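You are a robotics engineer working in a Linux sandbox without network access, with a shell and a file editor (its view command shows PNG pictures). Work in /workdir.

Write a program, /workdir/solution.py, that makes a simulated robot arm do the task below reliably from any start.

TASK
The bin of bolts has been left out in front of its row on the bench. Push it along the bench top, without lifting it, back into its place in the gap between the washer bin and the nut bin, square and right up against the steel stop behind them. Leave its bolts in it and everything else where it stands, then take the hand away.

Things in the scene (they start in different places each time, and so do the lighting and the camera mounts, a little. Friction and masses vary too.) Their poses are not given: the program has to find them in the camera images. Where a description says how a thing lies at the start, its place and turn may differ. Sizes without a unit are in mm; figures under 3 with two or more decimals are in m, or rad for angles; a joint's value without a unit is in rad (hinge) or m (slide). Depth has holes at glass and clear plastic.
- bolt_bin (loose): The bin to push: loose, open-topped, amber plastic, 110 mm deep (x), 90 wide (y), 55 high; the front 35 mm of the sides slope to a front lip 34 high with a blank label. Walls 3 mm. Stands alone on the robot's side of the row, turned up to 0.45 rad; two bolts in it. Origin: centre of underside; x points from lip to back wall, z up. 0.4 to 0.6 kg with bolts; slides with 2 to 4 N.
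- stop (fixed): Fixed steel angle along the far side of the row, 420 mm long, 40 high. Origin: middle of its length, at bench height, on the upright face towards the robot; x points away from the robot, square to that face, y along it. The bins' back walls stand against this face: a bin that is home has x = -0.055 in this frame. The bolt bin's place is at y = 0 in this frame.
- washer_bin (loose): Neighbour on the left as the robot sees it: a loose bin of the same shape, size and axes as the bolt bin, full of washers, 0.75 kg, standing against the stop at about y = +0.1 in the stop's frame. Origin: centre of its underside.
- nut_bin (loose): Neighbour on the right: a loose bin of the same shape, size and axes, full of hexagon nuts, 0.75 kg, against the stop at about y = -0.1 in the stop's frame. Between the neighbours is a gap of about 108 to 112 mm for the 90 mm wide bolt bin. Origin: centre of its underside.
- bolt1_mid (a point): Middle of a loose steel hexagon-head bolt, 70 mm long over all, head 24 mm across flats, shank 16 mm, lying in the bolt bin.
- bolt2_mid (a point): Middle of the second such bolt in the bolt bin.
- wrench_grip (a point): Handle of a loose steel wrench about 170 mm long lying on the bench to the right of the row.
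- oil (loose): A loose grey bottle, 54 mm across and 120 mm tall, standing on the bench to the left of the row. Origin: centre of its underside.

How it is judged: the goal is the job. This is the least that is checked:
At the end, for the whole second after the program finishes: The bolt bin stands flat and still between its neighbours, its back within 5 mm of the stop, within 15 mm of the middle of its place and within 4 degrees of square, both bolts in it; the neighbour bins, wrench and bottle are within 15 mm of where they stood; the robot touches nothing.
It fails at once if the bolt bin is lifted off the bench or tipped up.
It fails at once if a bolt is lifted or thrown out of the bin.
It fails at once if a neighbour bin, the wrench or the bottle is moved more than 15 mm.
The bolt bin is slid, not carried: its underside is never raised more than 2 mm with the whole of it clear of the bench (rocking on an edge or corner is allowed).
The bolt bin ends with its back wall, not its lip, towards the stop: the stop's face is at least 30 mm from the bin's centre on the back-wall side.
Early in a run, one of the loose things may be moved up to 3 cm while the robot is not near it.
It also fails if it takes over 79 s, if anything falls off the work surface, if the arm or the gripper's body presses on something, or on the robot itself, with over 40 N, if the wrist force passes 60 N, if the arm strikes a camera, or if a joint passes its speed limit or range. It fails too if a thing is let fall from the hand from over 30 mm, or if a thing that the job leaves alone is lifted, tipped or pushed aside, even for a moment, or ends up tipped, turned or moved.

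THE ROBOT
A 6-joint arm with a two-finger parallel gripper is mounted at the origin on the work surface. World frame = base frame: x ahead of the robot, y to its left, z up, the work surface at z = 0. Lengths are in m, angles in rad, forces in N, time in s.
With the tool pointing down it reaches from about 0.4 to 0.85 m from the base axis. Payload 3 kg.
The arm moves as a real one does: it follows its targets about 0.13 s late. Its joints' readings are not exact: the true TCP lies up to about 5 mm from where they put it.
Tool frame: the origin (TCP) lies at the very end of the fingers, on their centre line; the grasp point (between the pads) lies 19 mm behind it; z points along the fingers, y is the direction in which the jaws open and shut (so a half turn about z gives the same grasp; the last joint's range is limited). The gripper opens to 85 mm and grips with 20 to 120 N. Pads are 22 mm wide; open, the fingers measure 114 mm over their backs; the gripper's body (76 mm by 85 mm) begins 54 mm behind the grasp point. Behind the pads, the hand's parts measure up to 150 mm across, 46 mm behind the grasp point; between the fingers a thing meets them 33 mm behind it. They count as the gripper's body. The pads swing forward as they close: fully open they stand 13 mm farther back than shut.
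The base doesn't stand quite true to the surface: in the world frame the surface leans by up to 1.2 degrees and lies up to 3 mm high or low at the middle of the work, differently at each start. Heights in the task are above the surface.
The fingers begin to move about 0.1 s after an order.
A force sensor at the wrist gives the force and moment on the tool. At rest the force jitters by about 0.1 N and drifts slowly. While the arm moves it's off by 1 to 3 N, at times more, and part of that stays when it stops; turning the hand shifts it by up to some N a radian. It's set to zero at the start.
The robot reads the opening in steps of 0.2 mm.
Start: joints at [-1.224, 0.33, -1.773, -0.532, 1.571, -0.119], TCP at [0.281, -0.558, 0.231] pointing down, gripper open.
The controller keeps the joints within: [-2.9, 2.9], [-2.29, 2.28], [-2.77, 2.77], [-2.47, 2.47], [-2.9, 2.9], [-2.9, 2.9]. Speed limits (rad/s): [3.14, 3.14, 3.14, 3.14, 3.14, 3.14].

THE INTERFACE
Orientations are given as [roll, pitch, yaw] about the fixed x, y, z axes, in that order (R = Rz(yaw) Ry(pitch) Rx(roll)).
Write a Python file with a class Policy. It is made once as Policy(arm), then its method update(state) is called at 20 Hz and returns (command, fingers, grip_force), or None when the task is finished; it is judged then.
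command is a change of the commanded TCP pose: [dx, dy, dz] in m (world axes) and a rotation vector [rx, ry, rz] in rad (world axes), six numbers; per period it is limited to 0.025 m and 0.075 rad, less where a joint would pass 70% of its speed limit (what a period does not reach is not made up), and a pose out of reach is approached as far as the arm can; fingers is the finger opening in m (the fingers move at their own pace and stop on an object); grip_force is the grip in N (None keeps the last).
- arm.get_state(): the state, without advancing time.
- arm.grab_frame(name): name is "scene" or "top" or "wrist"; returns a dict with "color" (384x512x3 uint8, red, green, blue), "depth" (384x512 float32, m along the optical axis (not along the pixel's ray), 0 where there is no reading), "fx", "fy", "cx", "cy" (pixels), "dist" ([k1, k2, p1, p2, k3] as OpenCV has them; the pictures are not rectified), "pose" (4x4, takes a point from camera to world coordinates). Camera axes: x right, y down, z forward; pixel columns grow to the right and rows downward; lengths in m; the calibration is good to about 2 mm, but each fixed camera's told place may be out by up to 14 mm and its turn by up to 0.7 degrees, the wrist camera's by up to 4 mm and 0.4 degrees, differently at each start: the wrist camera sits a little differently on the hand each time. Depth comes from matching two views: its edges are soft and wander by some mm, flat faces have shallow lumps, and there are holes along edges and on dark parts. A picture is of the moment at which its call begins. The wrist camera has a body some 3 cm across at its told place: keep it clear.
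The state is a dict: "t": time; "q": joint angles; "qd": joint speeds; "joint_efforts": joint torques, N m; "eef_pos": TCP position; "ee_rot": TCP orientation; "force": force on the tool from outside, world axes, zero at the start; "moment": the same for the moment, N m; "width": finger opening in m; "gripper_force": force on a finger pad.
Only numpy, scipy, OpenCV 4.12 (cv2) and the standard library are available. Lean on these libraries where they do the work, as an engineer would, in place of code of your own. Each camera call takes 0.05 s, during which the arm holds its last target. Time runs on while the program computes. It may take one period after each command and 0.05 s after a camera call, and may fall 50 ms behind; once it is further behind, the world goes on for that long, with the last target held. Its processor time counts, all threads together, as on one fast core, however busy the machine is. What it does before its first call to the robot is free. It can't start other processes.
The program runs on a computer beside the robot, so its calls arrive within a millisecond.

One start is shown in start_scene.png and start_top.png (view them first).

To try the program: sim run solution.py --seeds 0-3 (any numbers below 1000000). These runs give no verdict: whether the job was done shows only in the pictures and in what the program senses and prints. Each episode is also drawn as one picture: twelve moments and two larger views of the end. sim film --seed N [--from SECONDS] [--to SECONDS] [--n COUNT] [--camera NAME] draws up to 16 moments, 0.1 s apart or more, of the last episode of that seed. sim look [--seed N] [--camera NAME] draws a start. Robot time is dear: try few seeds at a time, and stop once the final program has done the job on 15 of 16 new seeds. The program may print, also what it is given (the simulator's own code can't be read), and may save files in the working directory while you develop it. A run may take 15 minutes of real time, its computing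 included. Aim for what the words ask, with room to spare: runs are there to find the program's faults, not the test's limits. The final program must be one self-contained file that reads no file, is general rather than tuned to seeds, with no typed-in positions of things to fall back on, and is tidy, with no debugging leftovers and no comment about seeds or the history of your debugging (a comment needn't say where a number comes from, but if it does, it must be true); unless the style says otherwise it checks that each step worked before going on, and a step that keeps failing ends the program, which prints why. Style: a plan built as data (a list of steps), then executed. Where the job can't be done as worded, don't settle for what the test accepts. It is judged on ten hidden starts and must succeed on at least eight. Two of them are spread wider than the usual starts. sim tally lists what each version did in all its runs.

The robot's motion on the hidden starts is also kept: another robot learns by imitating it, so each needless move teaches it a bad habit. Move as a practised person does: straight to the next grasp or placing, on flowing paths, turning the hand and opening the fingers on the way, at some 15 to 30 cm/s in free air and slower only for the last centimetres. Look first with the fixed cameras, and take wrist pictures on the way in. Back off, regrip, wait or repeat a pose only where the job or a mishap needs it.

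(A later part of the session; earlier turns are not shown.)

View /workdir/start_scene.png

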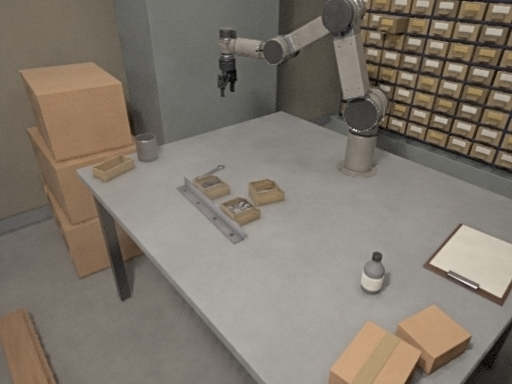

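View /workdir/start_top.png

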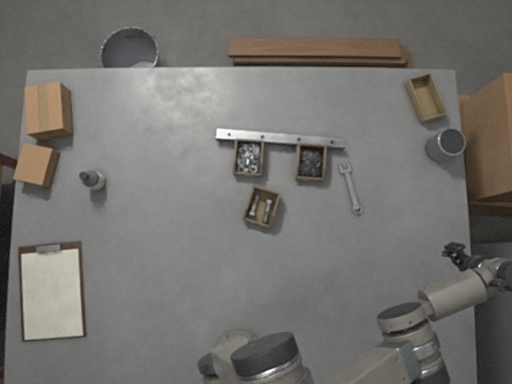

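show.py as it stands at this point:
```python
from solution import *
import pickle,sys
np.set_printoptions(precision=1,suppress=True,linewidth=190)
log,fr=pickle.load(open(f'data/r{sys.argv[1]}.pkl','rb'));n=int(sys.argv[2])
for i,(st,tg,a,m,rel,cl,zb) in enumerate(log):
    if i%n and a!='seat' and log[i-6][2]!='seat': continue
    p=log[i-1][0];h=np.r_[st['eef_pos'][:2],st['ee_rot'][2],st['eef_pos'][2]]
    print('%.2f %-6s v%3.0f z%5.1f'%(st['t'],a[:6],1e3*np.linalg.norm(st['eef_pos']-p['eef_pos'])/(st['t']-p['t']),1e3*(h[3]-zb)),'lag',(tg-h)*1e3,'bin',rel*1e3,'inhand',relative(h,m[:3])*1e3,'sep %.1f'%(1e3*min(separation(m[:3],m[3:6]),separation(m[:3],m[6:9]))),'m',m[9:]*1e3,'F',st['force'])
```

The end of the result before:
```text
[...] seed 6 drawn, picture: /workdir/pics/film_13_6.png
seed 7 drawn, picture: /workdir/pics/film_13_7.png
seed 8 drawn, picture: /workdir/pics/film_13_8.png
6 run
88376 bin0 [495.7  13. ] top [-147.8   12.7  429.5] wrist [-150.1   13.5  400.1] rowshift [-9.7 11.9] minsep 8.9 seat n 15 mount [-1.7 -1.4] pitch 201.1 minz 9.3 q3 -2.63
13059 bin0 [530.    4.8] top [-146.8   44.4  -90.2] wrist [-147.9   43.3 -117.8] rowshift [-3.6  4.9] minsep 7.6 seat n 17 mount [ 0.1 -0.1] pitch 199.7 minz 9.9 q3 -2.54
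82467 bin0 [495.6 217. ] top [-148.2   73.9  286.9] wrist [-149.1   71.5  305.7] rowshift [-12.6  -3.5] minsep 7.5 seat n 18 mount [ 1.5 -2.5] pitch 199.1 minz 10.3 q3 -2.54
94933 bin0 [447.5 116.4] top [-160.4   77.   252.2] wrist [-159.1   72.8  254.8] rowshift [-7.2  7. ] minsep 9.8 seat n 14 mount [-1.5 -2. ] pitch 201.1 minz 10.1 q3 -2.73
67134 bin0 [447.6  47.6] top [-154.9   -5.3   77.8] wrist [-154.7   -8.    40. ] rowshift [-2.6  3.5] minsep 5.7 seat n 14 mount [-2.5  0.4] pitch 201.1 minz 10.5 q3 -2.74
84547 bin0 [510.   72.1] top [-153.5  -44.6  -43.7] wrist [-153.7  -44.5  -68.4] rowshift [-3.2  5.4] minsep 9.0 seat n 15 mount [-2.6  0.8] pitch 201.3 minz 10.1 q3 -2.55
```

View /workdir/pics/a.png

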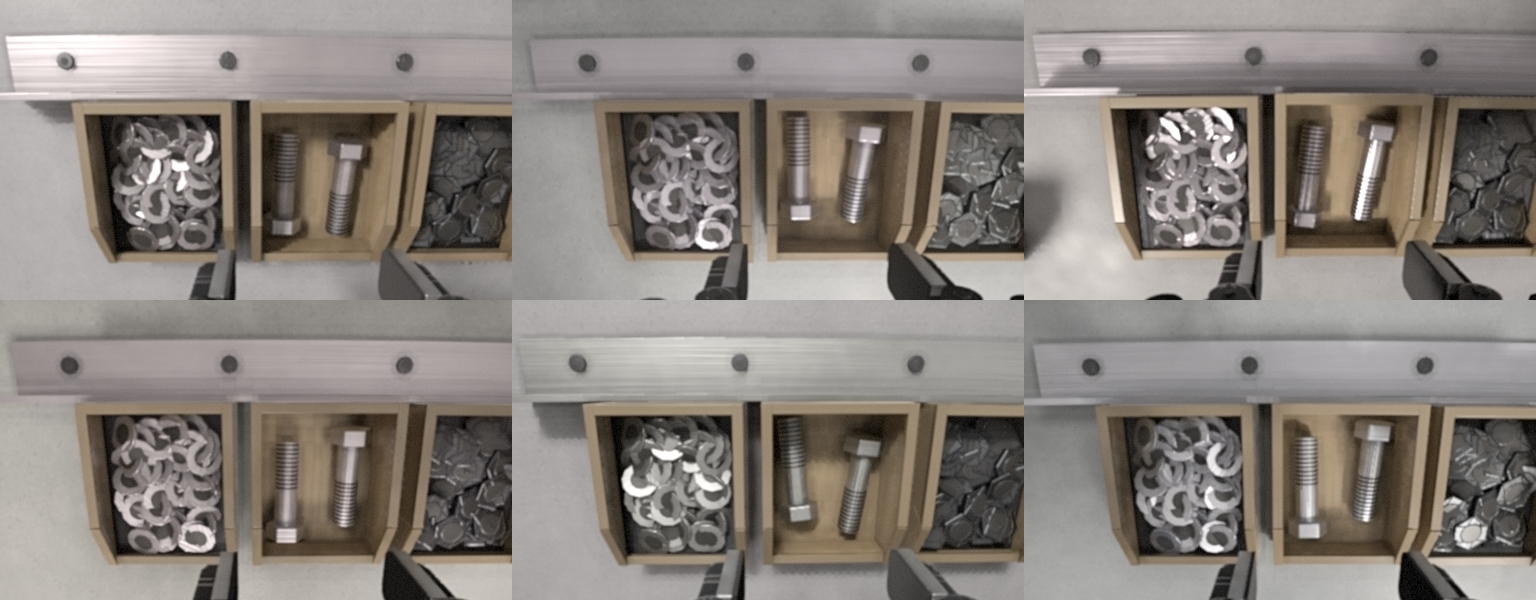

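```bash
cd /workdir; python3 show.py 67134 2 | cut -c1-170; python3 show.py 13059 4 | cut -c1-170 | grep -v seat | tail -45
```

View /workdir/pics/film_13_7.png

```text
0.00 sight_ v-84 z240.8 lag [ 0.8  2.3  4.2 -0.2] bin [-154.9   -5.3   77.8] inhand [-466.2  421.2 1113. ] sep 41.5 m [0. 0.] F [0. 0. 0.]
0.20 sight_ v  0 z240.5 lag [ 4.6 13.5 25.5 -1.4] bin [-154.9   -5.3   77.8] inhand [-466.1  421.2 1113. ] sep 41.5 m [0. 0.] F [ 0.1 -0.5  0. ]
0.30 sight_ v 63 z240.0 lag [11.5 29.8 59.4 -3.5] bin [-154.9   -5.3   77.8] inhand [-460.8  421.4 1108.6] sep 41.5 m [0. 0.] F [-0.4 -1.5  0.4]
0.40 sight_ v168 z237.9 lag [16.2 43.2 84.1 -5. ] bin [-154.9   -5.3   77.8] inhand [-439.8  422.8 1082.5] sep 41.5 m [0. 0.] F [-0.3 -1.   0. ]
0.50 sight_ v248 z235.2 lag [17.7 48.6 94.  -5.7] bin [-154.9   -5.3   77.8] inhand [-407.4  422.8 1041.4] sep 41.5 m [0. 0.] F [-0.8 -0.3  0.4]
0.60 sight_ v278 z231.9 lag [17.8 50.  96.5 -5.9] bin [-154.9   -5.3   77.8] inhand [-370.1  420.2  992.9] sep 41.5 m [0. 0.] F [-0.9 -0.3 -0.7]
0.70 sight_ v285 z228.6 lag [17.7 50.3 97.  -6.1] bin [-154.9   -5.3   77.8] inhand [-332.6  414.9  942.5] sep 41.5 m [0. 0.] F [-1.3 -0.2 -0.3]
0.80 sight_ v287 z225.1 lag [17.6 50.4 97.1 -6.1] bin [-154.9   -5.3   77.8] inhand [-296.2  406.9  891.7] sep 41.5 m [0. 0.] F [-0.7 -0.1 -1.4]
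0.90 sight_ v288 z221.7 lag [17.4 50.4 97.1 -6.1] bin [-154.9   -5.3   77.8] inhand [-261.4  396.3  840.7] sep 41.5 m [0. 0.] F [-0.6  0.4 -0.5]
1.00 sight_ v288 z218.3 lag [17.2 50.5 97.1 -6.2] bin [-154.9   -5.3   77.8] inhand [-228.6  383.3  789.8] sep 41.5 m [0. 0.] F [-0.7 -0.3 -0.1]
1.10 sight_ v288 z214.7 lag [17.1 50.5 97.2 -6.2] bin [-154.9   -5.3   77.8] inhand [-197.8  368.1  738.9] sep 41.5 m [0. 0.] F [-0.1  0.8 -0.3]
1.20 sight_ v287 z211.3 lag [16.9 50.5 97.2 -6.2] bin [-154.9   -5.3   77.8] inhand [-169.1  350.8  688. ] sep 41.5 m [0. 0.] F [0.3 0.2 0.1]
1.30 sight_ v288 z207.8 lag [16.7 50.6 96.5 -6.2] bin [-154.9   -5.3   77.8] inhand [-142.5  331.6  636.4] sep 41.5 m [0. 0.] F [-0.7  0.1 -0. ]
1.40 sight_ v287 z204.4 lag [16.6 50.6 93.4 -6.2] bin [-154.9   -5.3   77.8] inhand [-117.6  311.1  582.3] sep 41.5 m [0. 0.] F [-0.3  0.1 -0.8]
1.50 sight_ v287 z200.9 lag [16.4 50.6 90.4 -6.2] bin [-154.9   -5.3   77.8] inhand [-95.4 288.9 528.4] sep 41.5 m [0. 0.] F [-0.4  1.3  0.4]
1.60 sight_ v287 z197.4 lag [16.3 50.7 90.7 -6.3] bin [-154.9   -5.3   77.8] inhand [-76.8 265.  477.7] sep 41.5 m [0. 0.] F [-1.2 -0.8 -0. ]
1.70 sight_ v288 z193.9 lag [ 18.2  56.7 102.   -6.9] bin [-154.7   -6.4   37.2] inhand [-69.5 241.9 381.1] sep 43.2 m [-0.4  0.1] F [-0.1  0.2  0. ]
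1.85 approa v221 z190.6 lag [ 7.9 48.6 81.7 -8.1] bin [-154.7   -6.4   37.2] inhand [-53.  209.7 316.4] sep 43.2 m [-0.4  0.1] F [-1.6 -1.  -0. ]
1.95 approa v270 z187.5 lag [-16.2  59.6  84.5 -14.7] bin [-155.    -7.    42.4] inhand [-41.4 184.1 273.4] sep 43.3 m [-1.4  0.8] F [ 1.2  0.9 -0.2]
2.10 approa v243 z178.4 lag [-23.2  47.3  61.8 -12.3] bin [-155.    -7.    42.4] inhand [-15.5 150.9 214.7] sep 43.3 m [-1.4  0.8] F [-0.1 -0.3  0.1]
2.20 approa v297 z171.4 lag [-27.2  61.4  84.3 -15.3] bin [-154.7   -7.4   39.6] inhand [  8.3 128.7 177.2] sep 43.2 m [-2.2  0.5] F [-1.3 -0.4 -0.8]
2.35 approa v259 z162.1 lag [-19.8  49.6  67.6 -12.6] bin [-154.7   -7.4   39.6] inhand [ 38.   92.8 123.2] sep 43.2 m [-2.2  0.5] F [-1.9 -0.4 -1.1]
2.45 approa v298 z157.3 lag [-23.8  56.7  78.8 -21.1] bin [-154.7   -7.8   39.1] inhand [54.6 64.5 84.8] sep 43.2 m [-3.8  0.2] F [-0.3  0.5  0.8]
2.60 approa v233 z147.8 lag [-15.3  33.8  46.4 -26.9] bin [-154.7   -7.8   39.1] inhand [74.1 24.8 31.3] sep 43.2 m [-3.8  0.2] F [-0.5  0.   3.1]
2.70 approa v234 z135.5 lag [ -7.9  17.7  24.6 -42.2] bin [-154.7   -8.    39.7] inhand [84.5  2.2  4. ] sep 43.2 m [-4.9  0.3] F [-0.6  1.6  2. ]
2.85 approa v171 z111.7 lag [ -1.1  -2.9  -4.3 -36.4] bin [-154.7   -8.    39.7] inhand [ 89.3 -14.3 -17.3] sep 43.2 m [-4.9  0.3] F [-1.2  1.9 -0. ]
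2.95 approa v188 z 93.0 lag [  0.1  -8.6 -11.9 -42.7] bin [-154.7   -8.    39.9] inhand [ 88.6 -15.  -17.8] sep 43.2 m [-5.2  0.2] F [-1.5  1.6  0.9]
3.10 approa v161 z 66.9 lag [  2.3  -6.1  -7.  -29.1] bin [-154.7   -8.    39.9] inhand [ 86.5 -10.2 -11. ] sep 43.2 m [-5.2  0.2] F [-1.2  0.2 -1.1]
3.20 approa v150 z 51.5 lag [  4.6  -5.4  -6.5 -29.1] bin [-154.7   -8.    39.9] inhand [83.7 -7.2 -8.1] sep 43.2 m [-5.1  0.1] F [-1.  -0.1  0. ]
3.35 approa v107 z 33.8 lag [  2.5  -3.1  -4.7 -18.1] bin [-154.7   -8.    39.9] inhand [79.  -3.8 -5.3] sep 43.2 m [-5.1  0.1] F [-1.1  0.6 -0.2]
3.45 push   v 90 z 24.0 lag [  5.1  -2.1  -4.  -12.5] bin [-154.7   -8.    40. ] inhand [77.8 -2.  -3.9] sep 43.2 m [-5.  0.] F [-1.   0.8  0.7]
3.60 push   v 38 z 15.0 lag [ 8.  -1.2 -2.8 -3.4] bin [-154.7   -8.    40. ] inhand [77.1 -1.  -2.8] sep 43.2 m [-5.  0.] F [-1.7  1.2 -0.7]
3.70 push   v 41 z 13.6 lag [ 9.5 -1.2 -2.8 -2.2] bin [-154.7   -8.    39.9] inhand [73.5 -0.7 -2.8] sep 43.2 m [-5.  0.] F [-1.3  0.6 -0.3]
3.85 push   v 33 z 12.8 lag [ 7.1 -0.8  2.8 -1.3] bin [-154.7   -8.    39.9] inhand [67.5 -0.2 -1.4] sep 43.2 m [-5.  0.] F [-3.5  0.8  1.9]
3.95 push   v 39 z 12.5 lag [ 9.2 -0.9  9.8 -0.9] bin [-149.5   -7.9   43.9] inhand [68.3 -0.2  1.3] sep 37.8 m [-4.5  0.1] F [-3.3  0.5  1.8]
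4.10 push   v 31 z 12.4 lag [ 8.9 -0.6 12.6 -0.8] bin [-145.5   -8.    47.7] inhand [66.  -0.2  0. ] sep 33.6 m [-4.5  0.1] F [-3.3  0.5  1.7]
4.20 push   v 49 z 10.5 lag [15.7 -0.6 15.1  1.2] bin [-139.9   -7.6   57. ] inhand [66.7 -0.1  2.5] sep 27.7 m [-3.2  0.1] F [-3.7  0.1  1.8]
4.35 push   v 63 z 10.9 lag [14.3  0.1  8.6  0.8] bin [-131.1   -6.9   64.3] inhand [66.  -0.1  0. ] sep 18.6 m [-3.2  0.1] F [-2.7  0.8 -0.7]
4.45 push   v 80 z 11.0 lag [18.5  1.   1.3  0.7] bin [-122.6   -6.4   72.7] inhand [66.4 -0.   3.8] sep 9.7 m [-2.8  0.2] F [-2.1  1.3 -1.4]
4.60 push   v 73 z 11.2 lag [14.7  2.3 -5.6  0.5] bin [-111.2   -6.2   70.2] inhand [66. -0.  0.] sep 7.7 m [-2.8  0.2] F [-2.8  0.9 -1. ]
4.70 push   v 83 z 11.2 lag [ 18.5   3.7 -16.6   0.5] bin [-102.5   -6.    73.4] inhand [66.3 -0.1  3.3] sep 7.4 m [-2.6  0.2] F [-2.3  0.5 -0.6]
4.85 push   v 73 z 11.4 lag [ 14.5   4.5 -11.8   0.4] bin [-90.7  -6.3  56.9] inhand [66.  -0.1  0. ] sep 5.7 m [-2.6  0.2] F [-2.7  0.6 -1.1]
4.95 push   v 84 z 11.6 lag [ 18.3   3.7 -15.6   0.2] bin [-82.2  -4.9  51.9] inhand [66.3 -0.1  3.1] sep 6.5 m [-2.5  0.1] F [-2.4  0.6 -0.9]
5.10 push   v 72 z 11.9 lag [ 14.3   2.1 -11.9  -0.1] bin [-70.7  -3.   38.1] inhand [66.  -0.1  0. ] sep 7.6 m [-2.5  0.1] F [-2.6  1.3 -0.6]
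5.20 push   v 83 z 12.0 lag [ 18.2   1.1 -11.5  -0.2] bin [-61.4  -2.   30.2] inhand [66.2 -0.2  1.9] sep 8.2 m [-2.4  0.2] F [-2.5  0.5 -0.9]
5.35 push   v 74 z 12.8 lag [13.9  0.3 -6.5 -1. ] bin [-49.4  -1.   19.9] inhand [66.  -0.2  0. ] sep 8.9 m [-2.4  0.2] F [-2.6  0.1 -1.5]
5.45 push   v 89 z 13.7 lag [17.3 -0.1 -7.5 -2. ] bin [-40.7  -0.6  16.9] inhand [66.  -0.2  0.6] sep 9.1 m [-2.4  0.2] F [-2.3  1.1 -0.8]
5.60 push   v 72 z 15.3 lag [11.4 -0.1 -5.3 -3.5] bin [-28.1  -0.3  11.1] inhand [66.  -0.2  0. ] sep 9.4 m [-2.4  0.2] F [-3.2  1.   1.4]
5.70 push   v 70 z 14.4 lag [12.  -0.2 -5.7 -2.7] bin [-20.4  -0.1  11.4] inhand [66.1 -0.1  0.7] sep 9.6 m [-2.5  0.2] F [-2.5  0.5  0.8]
5.85 push   v 47 z 13.3 lag [ 6.4  0.  -3.7 -1.5] bin [-12.   -0.1   6.8] inhand [66.  -0.1  0. ] sep 9.7 m [-2.5  0.2] F [-3.2  0.7  2.1]
5.95 push   v 38 z 12.7 lag [ 4.6  0.2 -2.7 -1. ] bin [-7.4  0.4  3.9] inhand [66.3  0.3 -1.4] sep 9.6 m [-2.4  0.2] F [-3.3  0.8  1.2]
6.05 seat   v 27 z 12.5 lag [ 2.1  0.3 -1.  -0.8] bin [-3.1  0.7  2.6] inhand [67.8  0.7 -1. ] sep 9.3 m [-2.4  0.2] F [-2.6  1.   1.1]
6.10 seat   v 16 z 12.4 lag [ 1.7  0.3 -0.6 -0.7] bin [-3.1  0.7  2.6] inhand [67.   0.7 -0.6] sep 9.3 m [-2.4  0.2] F [-3.1  0.6  1.7]
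6.15 seat   v 12 z 12.4 lag [ 1.4  0.3 -0.1 -0.6] bin [-3.1  0.7  2.6] inhand [66.4  0.7 -0.1] sep 9.3 m [-2.4  0.2] F [-2.7  1.   1.8]
6.20 seat   v 10 z 12.4 lag [ 1.1  0.3  0.2 -0.6] bin [-3.1  0.7  2.6] inhand [65.9  0.7  0.2] sep 9.3 m [-2.4  0.2] F [-2.7  0.9  1.6]
6.25 seat   v  7 z 12.4 lag [ 1.1  0.3  0.2 -0.6] bin [-3.1  0.7  2.6] inhand [65.6  0.7  0.2] sep 9.3 m [-2.4  0.2] F [-3.1  1.1  1.8]
6.30 seat   v  6 z 12.4 lag [ 1.1  0.3  0.3 -0.5] bin [-3.1  0.7  2.6] inhand [65.3  0.7  0.3] sep 9.3 m [-2.4  0.2] F [-3.2  0.8  1.9]
6.35 seat   v  7 z 12.4 lag [ 1.   0.3  0.3 -0.6] bin [-3.1  0.7  2.6] inhand [64.9  0.7  0.3] sep 9.3 m [-2.4  0.2] F [-2.8  0.6  1.7]
6.40 seat   v  5 z 12.4 lag [ 1.1  0.2  0.3 -0.6] bin [-3.1  0.7  2.6] inhand [64.7  0.6  0.3] sep 9.3 m [-2.4  0.2] F [-2.9  0.8  1.5]
6.45 seat   v  6 z 12.4 lag [ 1.1  0.2  0.3 -0.5] bin [-3.1  0.7  2.6] inhand [64.3  0.7  0.3] sep 9.3 m [-2.4  0.2] F [-2.9  0.9  1.4]
6.50 seat   v  5 z 12.4 lag [ 1.1  0.2  0.3 -0.5] bin [-3.1  0.7  2.6] inhand [64.1  0.7  0.3] sep 9.3 m [-2.4  0.2] F [-2.8  0.6  1.5]
6.55 seat   v  6 z 12.4 lag [ 1.1  0.2  0.3 -0.5] bin [-3.1  0.7  2.6] inhand [63.8  0.6  0.3] sep 9.3 m [-2.4  0.2] F [-2.7  0.9  1.3]
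6.60 seat   v  6 z 12.4 lag [ 1.1  0.2  0.3 -0.5] bin [-3.1  0.7  2.6] inhand [63.5  0.6  0.3] sep 9.3 m [-2.4  0.2] F [-2.7  0.6  1.3]
6.65 seat   v  6 z 12.4 lag [ 1.1  0.2  0.3 -0.5] bin [-3.1  0.7  2.6] inhand [63.2  0.6  0.3] sep 9.3 m [-2.4  0.2] F [-2.4  1.   1.2]
6.70 seat   v  5 z 12.4 lag [ 1.2  0.2  0.3 -0.5] bin [-3.1  0.7  2.6] inhand [63.   0.6  0.3] sep 9.3 m [-2.4  0.2] F [-6.3  1.1  3.4]
6.75 withdr v  3 z 12.3 lag [-2.5  0.2  0.   0. ] bin [-0.   0.6  2.6] inhand [66.   0.3  0. ] sep 9.4 m [-2.4  0.2] F [-10.1   0.6   6.1]
6.80 withdr v  3 z 12.2 lag [-7.5  0.5 -0.1  0.7] bin [-0.   0.6  2.6] inhand [65.9  0.2 -0.1] sep 9.4 m [-2.4  0.2] F [-12.    1.2   8.4]
6.85 withdr v  1 z 12.2 lag [-13.4   1.   -0.    3.7] bin [-0.   0.6  2.6] inhand [65.9  0.3 -0.1] sep 9.4 m [-2.4  0.2] F [-11.8   1.2   8.1]
6.90 withdr v 26 z 11.6 lag [-17.7   1.3  -0.1   9.8] bin [-0.   0.6  2.6] inhand [67.1  0.3 -0.1] sep 9.4 m [-2.4  0.2] F [0.3 0.6 1. ]
6.95 withdr v 98 z 10.5 lag [-17.    1.4  -0.1  18.3] bin [-0.   0.6  2.6] inhand [71.9  0.4 -0.1] sep 9.4 m [-2.4  0.2] F [-1.3  0.8 -1.6]
7.00 withdr v110 z 12.6 lag [-14.    1.3  -0.1  25.2] bin [-0.   0.6  2.6] inhand [76.9  0.6 -0.1] sep 9.4 m [-2.4  0.2] F [-1.3  0.5 -0.9]
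7.10 withdr v165 z 25.4 lag [-5.2  0.9 -0.1 37.2] bin [-0.   0.6  2.6] inhand [83.4  0.8 -0.1] sep 9.4 m [-2.4  0.2] F [-1.7  1.2  0.5]
7.25 withdr v185 z 52.0 lag [-2.4  0.2 -0.1 32.9] bin [ 0.1 -1.3  4.5] inhand [86.5  0.4  0.9] sep 9.0 m [-2.5  0.4] F [-1.3  0.4  0.3]
7.35 withdr v168 z 68.3 lag [-1.1  0.2 -0.  31.6] bin [ 0.1 -1.3  4.5] inhand [88.3  0.5  1. ] sep 9.0 m [-2.5  0.4] F [-0.3  1.5 -0.2]
7.45 withdr v155 z 83.9 lag [ 0.7  0.1 -0.  31.7] bin [ 0.1 -1.3  4.5] inhand [90.7  0.6  1. ] sep 9.0 m [-2.5  0.4] F [-1.4  0.4 -0.3]
7.60 withdr v139 z105.7 lag [ 0.9  0.1  0.  22.3] bin [ 0.2 -1.3  5.4] inhand [90.9  0.3  0.9] sep 8.8 m [-2.5  0.4] F [-0.8  1.4  0.7]
7.70 withdr v104 z116.2 lag [ 1.1  0.1 -0.  18.6] bin [ 0.2 -1.3  5.4] inhand [91.4  0.4  0.8] sep 8.8 m [-2.5  0.4] F [-0.9  1.1  0.2]
7.80 withdr v 82 z125.2 lag [ 1.2  0.1 -0.  14.9] bin [ 0.2 -1.3  5.4] inhand [91.7  0.4  0.8] sep 8.8 m [-2.5  0.4] F [-0.9  0.9  0.6]
0.56 approa v257 z227.9 lag [ 20.1  48.4 -47.8  -7.9] bin [-146.8   44.4  -90.2] inhand [-383.5  425.9  927.8] sep 32.9 m [0. 0.] F [-0.6  0.1 -0.6]
0.76 approa v295 z220.4 lag [ 20.2  50.  -50.2  -8.3] bin [-146.8   44.4  -90.2] inhand [-365.5  364.3  984.1] sep 32.9 m [0. 0.] F [-1.3  0.6 -0.4]
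0.96 approa v297 z212.6 lag [ 19.9  50.1 -50.4  -8.4] bin [-146.8   44.4  -90.2] inhand [-341.3  304.7 1042.4] sep 32.9 m [0. 0.] F [ 0.2  0.2 -1.5]
1.16 approa v296 z204.8 lag [ 19.6  50.1 -50.4  -8.4] bin [-146.8   44.4  -90.2] inhand [-311.5  249.2 1101.1] sep 32.9 m [0. 0.] F [-0.7  1.2  1. ]
1.36 approa v296 z196.9 lag [ 19.3  50.2 -50.3  -8.5] bin [-146.8   44.4  -90.2] inhand [-276.6  198.3 1159.8] sep 32.9 m [0. 0.] F [ 0.6  1.2 -0.6]
1.56 approa v296 z189.1 lag [ 19.1  50.2 -50.3  -8.5] bin [-146.8   44.4  -90.2] inhand [-236.9  152.6 1218.4] sep 32.9 m [0. 0.] F [ 0.  -0.3 -0.6]
1.81 approa v259 z179.9 lag [ 16.8  47.1 -47.2 -10.8] bin [-145.7   40.3  -92.9] inhand [-184.4  104.8 1287.6] sep 31.8 m [-0.2  0. ] F [ 0.2  0.5 -0. ]
2.06 approa v307 z168.4 lag [ 19.2  49.2 -55.1  -8.6] bin [-148.3   43.1 -114.7] inhand [-127.4   64.5 1337.8] sep 33.5 m [-0.   0.2] F [0.4 0.9 1.2]
2.31 approa v302 z158.3 lag [ 20.8  49.  -55.4  -7.4] bin [-148.    43.5 -116.9] inhand [ -62.3   34.7 1420.5] sep 33.1 m [0.4 0.5] F [-0.5  1.8 -0.2]
2.56 approa v303 z150.0 lag [ 19.6  46.5 -48.4 -10.1] bin [-148.    43.4 -118.2] inhand [   6.3   14.  1500.9] sep 33.0 m [0.9 0.9] F [-0.4  0.6 -0.3]
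2.81 approa v244 z131.3 lag [  8.   18.7 -17.6 -31.9] bin [-148.    43.4 -117.7] inhand [  65.9    5.2 1564.2] sep 33.1 m [1.3 1.3] F [-0.5  2.   0.3]
3.06 approa v165 z 90.8 lag [ -4.7  -3.1   4.9 -34.3] bin [-148.    43.4 -117.8] inhand [  82.5    0.8 1579.6] sep 33.1 m [1.3 1.2] F [ 0.3  1.  -0.3]
3.31 approa v141 z 53.0 lag [ -4.5  -9.5   1.  -23.3] bin [-147.9   43.3 -117.7] inhand [  78.9    2.5 1573.1] sep 33.0 m [1.3 1.3] F [-0.1  1.   0.1]
3.56 push   v 87 z 29.9 lag [-4.  -8.8 -1.7 -8.7] bin [-147.9   43.3 -117.8] inhand [  70.8    2.7 1569.3] sep 33.0 m [1.2 1.3] F [-0.   1.5 -0.2]
3.81 push   v 47 z 22.9 lag [-2.6 -6.9  1.6 -2.2] bin [-147.8   43.2 -118.1] inhand [  59.6    4.  1570. ] sep 32.9 m [1.2 1.3] F [-0.3  1.1 -0. ]
4.06 push   v 37 z 21.4 lag [-3.  -7.5 10.3 -1.1] bin [-148.2   37.6 -111.1] inhand [  56.     4.4 1570.8] sep 33.5 m [0.9 1.4] F [0.6 4.3 2.7]
4.31 push   v 63 z 19.1 lag [ -2.8 -10.6  16.1   1. ] bin [-150.3   25.9  -92.3] inhand [  56.     4.6 1570.8] sep 36.4 m [0.  1.4] F [0.3 3.8 2.3]
4.56 push   v 60 z 18.1 lag [-0.4 -5.6  8.3  2. ] bin [-152.    11.2  -71. ] inhand [  56.     4.9 1570.8] sep 38.9 m [-0.2  1.5] F [-0.3  2.9 -1.9]
4.76 swing_ v 11 z 19.7 lag [-4.8 11.3 99.1 -0.2] bin [-151.3    5.6  -62.7] inhand [  56.8    5.2 1559.4] sep 38.5 m [-0.2  1.5] F [ 0.5  1.9 -0.4]
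4.96 swing_ v 88 z 19.2 lag [-18.8  15.3 260.2  -1.1] bin [-152.3    6.   -44.4] inhand [  63.9    4.6 1451.9] sep 40.3 m [-0.2  1.2] F [-0.6  1.2 -0.1]
5.21 swing_ v107 z 17.8 lag [-18.8   4.5 224.8  -0.8] bin [-152.3    6.   -44.4] inhand [  76.2    5.2 1186.5] sep 40.3 m [-0.2  1.2] F [ 0.4  0.6 -0.8]
5.46 swing_ v 78 z 16.5 lag [-15.7  -8.9 224.2  -1. ] bin [-152.2    5.6  -43. ] inhand [ 87.9   4.1 899.7] sep 40.3 m [-0.2  0.6] F [ 0.1  0.  -0.6]
5.66 swing_ v 99 z 17.2 lag [-13.  -17.9 257.7  -3.2] bin [-152.2    5.7  -42. ] inhand [ 89.3   2.1 653.2] sep 40.2 m [-0.2 -0.2] F [ 0.3  0.9 -0. ]
5.91 swing_ v 95 z 18.2 lag [ -4.5 -12.9 164.7  -5.1] bin [-152.2    5.7  -42. ] inhand [ 84.6   0.6 383.6] sep 40.2 m [-0.2 -0.2] F [ 0.2 -1.  -0.2]
6.16 swing_ v 55 z 17.1 lag [ -0.4  -7.9 108.4  -4.8] bin [-152.1    5.8  -41.4] inhand [ 79.2   0.7 172.6] sep 40.2 m [-0.2 -0.8] F [ 1.3 -0.9 -1. ]
6.36 push   v 38 z 16.2 lag [ 4.3 -4.4 56.  -4.2] bin [-152.1    5.9  -40.4] inhand [77.7  0.8 59.2] sep 40.3 m [-0.2 -0.9] F [ 0.8 -0.9 -0.2]
6.61 push   v 37 z 15.3 lag [ 7.8 -0.8  2.3 -3.3] bin [-152.1    5.9  -40.1] inhand [71.8  0.8  5.7] sep 40.3 m [-0.1 -1. ] F [ 1.3 -0.8  0.1]
6.86 push   v 37 z 13.4 lag [ 8.9 -0.4 -6.3 -1.4] bin [-149.1    5.8  -37. ] inhand [66.1  1.1  7. ] sep 37.4 m [-0.1 -1. ] F [-1.8 -0.   3.3]
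7.11 push   v 53 z 12.9 lag [14.9 -1.3 -7.5 -0.9] bin [-138.4    4.4  -46.1] inhand [66.   1.   4.1] sep 26.3 m [-0.1 -1. ] F [-2.3  0.1  3. ]
7.36 push   v 80 z 12.8 lag [17.4 -2.4  7.5 -0.9] bin [-121.1    2.5  -55.9] inhand [66.1  1.   2.4] sep 11.1 m [-0.1 -1. ] F [-1.7 -0.1  3.7]
7.61 push   v 82 z 12.8 lag [17.4 -3.8 21.3 -0.8] bin [-101.2    1.5  -47.1] inhand [66.1  1.   7.2] sep 8.8 m [-0.1 -1. ] F [-1.8 -0.2  3.8]
7.86 push   v 82 z 12.8 lag [17.4 -4.1 14.2 -0.8] bin [-81.3   1.5 -19.9] inhand [66.   1.2 11.9] sep 8.9 m [-0.1 -1. ] F [-1.4  0.   3.6]
8.11 push   v 84 z 12.8 lag [17.5 -3.3  6.  -0.8] bin [-61.6   0.9  -4.7] inhand [66.   1.3 11.6] sep 9.0 m [-0. -1.] F [-2.  -0.2  3.2]
8.36 push   v 83 z 12.7 lag [17.6 -2.4  4.6 -0.8] bin [-42.1   0.    0.5] inhand [65.9  1.3 10.8] sep 9.8 m [-0.  -1.1] F [-1.9  0.6  3.2]
8.61 push   v 76 z 12.6 lag [13.3 -0.6  5.5 -0.7] bin [-22.9  -1.5   0.1] inhand [65.9  1.2  8.4] sep 8.3 m [ 0.  -1.1] F [-1.4 -0.6  2.8]
8.86 push   v 44 z 12.6 lag [ 5.4 -0.1  2.7 -0.6] bin [-9.2 -0.9  2.1] inhand [65.8  1.2  6. ] sep 8.8 m [ 0.  -1.1] F [-1.1 -0.9  2.5]
9.86 withdr v  3 z 12.4 lag [-2.5  0.3 -0.8  0. ] bin [ 1.2  0.  -0.3] inhand [66.   1.2  0. ] sep 9.6 m [ 0.  -1.1] F [-11.    1.1   9.2]
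9.91 withdr v  2 z 12.2 lag [-7.4  0.9 -0.8  0.9] bin [ 1.2  0.  -0.3] inhand [66.   1.1 -0. ] sep 9.6 m [ 0.  -1.1] F [-15.4   1.3  13.4]
9.96 withdr v  0 z 12.1 lag [-13.3   1.7  -0.8   3.8] bin [ 1.2  0.  -0.3] inhand [66.   1.1 -0.1] sep 9.6 m [ 0.  -1.1] F [-15.3   1.3  13.5]
10.01 withdr v 27 z 11.3 lag [-17.8   2.2  -0.8  10. ] bin [ 1.2  0.  -0.3] inhand [67.1  1.  -0. ] sep 9.6 m [ 0.  -1.1] F [ 3.3 -1.5  1.4]
10.06 withdr v100 z  9.9 lag [-17.1   1.7  -0.8  18.8] bin [ 1.2  0.  -0.3] inhand [71.9  0.7 -0. ] sep 9.6 m [ 0.  -1.1] F [ 1.4 -1.  -1.8]
10.11 withdr v108 z 11.9 lag [-14.3   1.   -0.8  25.7] bin [ 1.2  0.  -0.3] inhand [76.9  0.3 -0. ] sep 9.6 m [ 0.  -1.1] F [ 1.3 -0.8 -1.4]
10.36 withdr v186 z 51.3 lag [-2.9 -1.2 -2.7 33.3] bin [ 0.6 -1.9  4.3] inhand [85.6 -0.5  2.5] sep 7.7 m [ 0.1 -0.5] F [ 1.9 -0.6 -0.8]
10.56 withdr v152 z 83.5 lag [-0.8 -1.7 -2.7 31.9] bin [ 0.6 -1.9  4.3] inhand [88.9 -0.7  2.6] sep 7.7 m [ 0.1 -0.5] F [ 2.2 -1.3 -0.3]
10.81 withdr v104 z114.9 lag [ 0.5 -2.  -2.7 19.5] bin [ 0.5 -3.3  5.9] inhand [90.5 -0.6  4.5] sep 6.2 m [ 0.1 -0.1] F [ 1.7 -1.4 -0.4]
```

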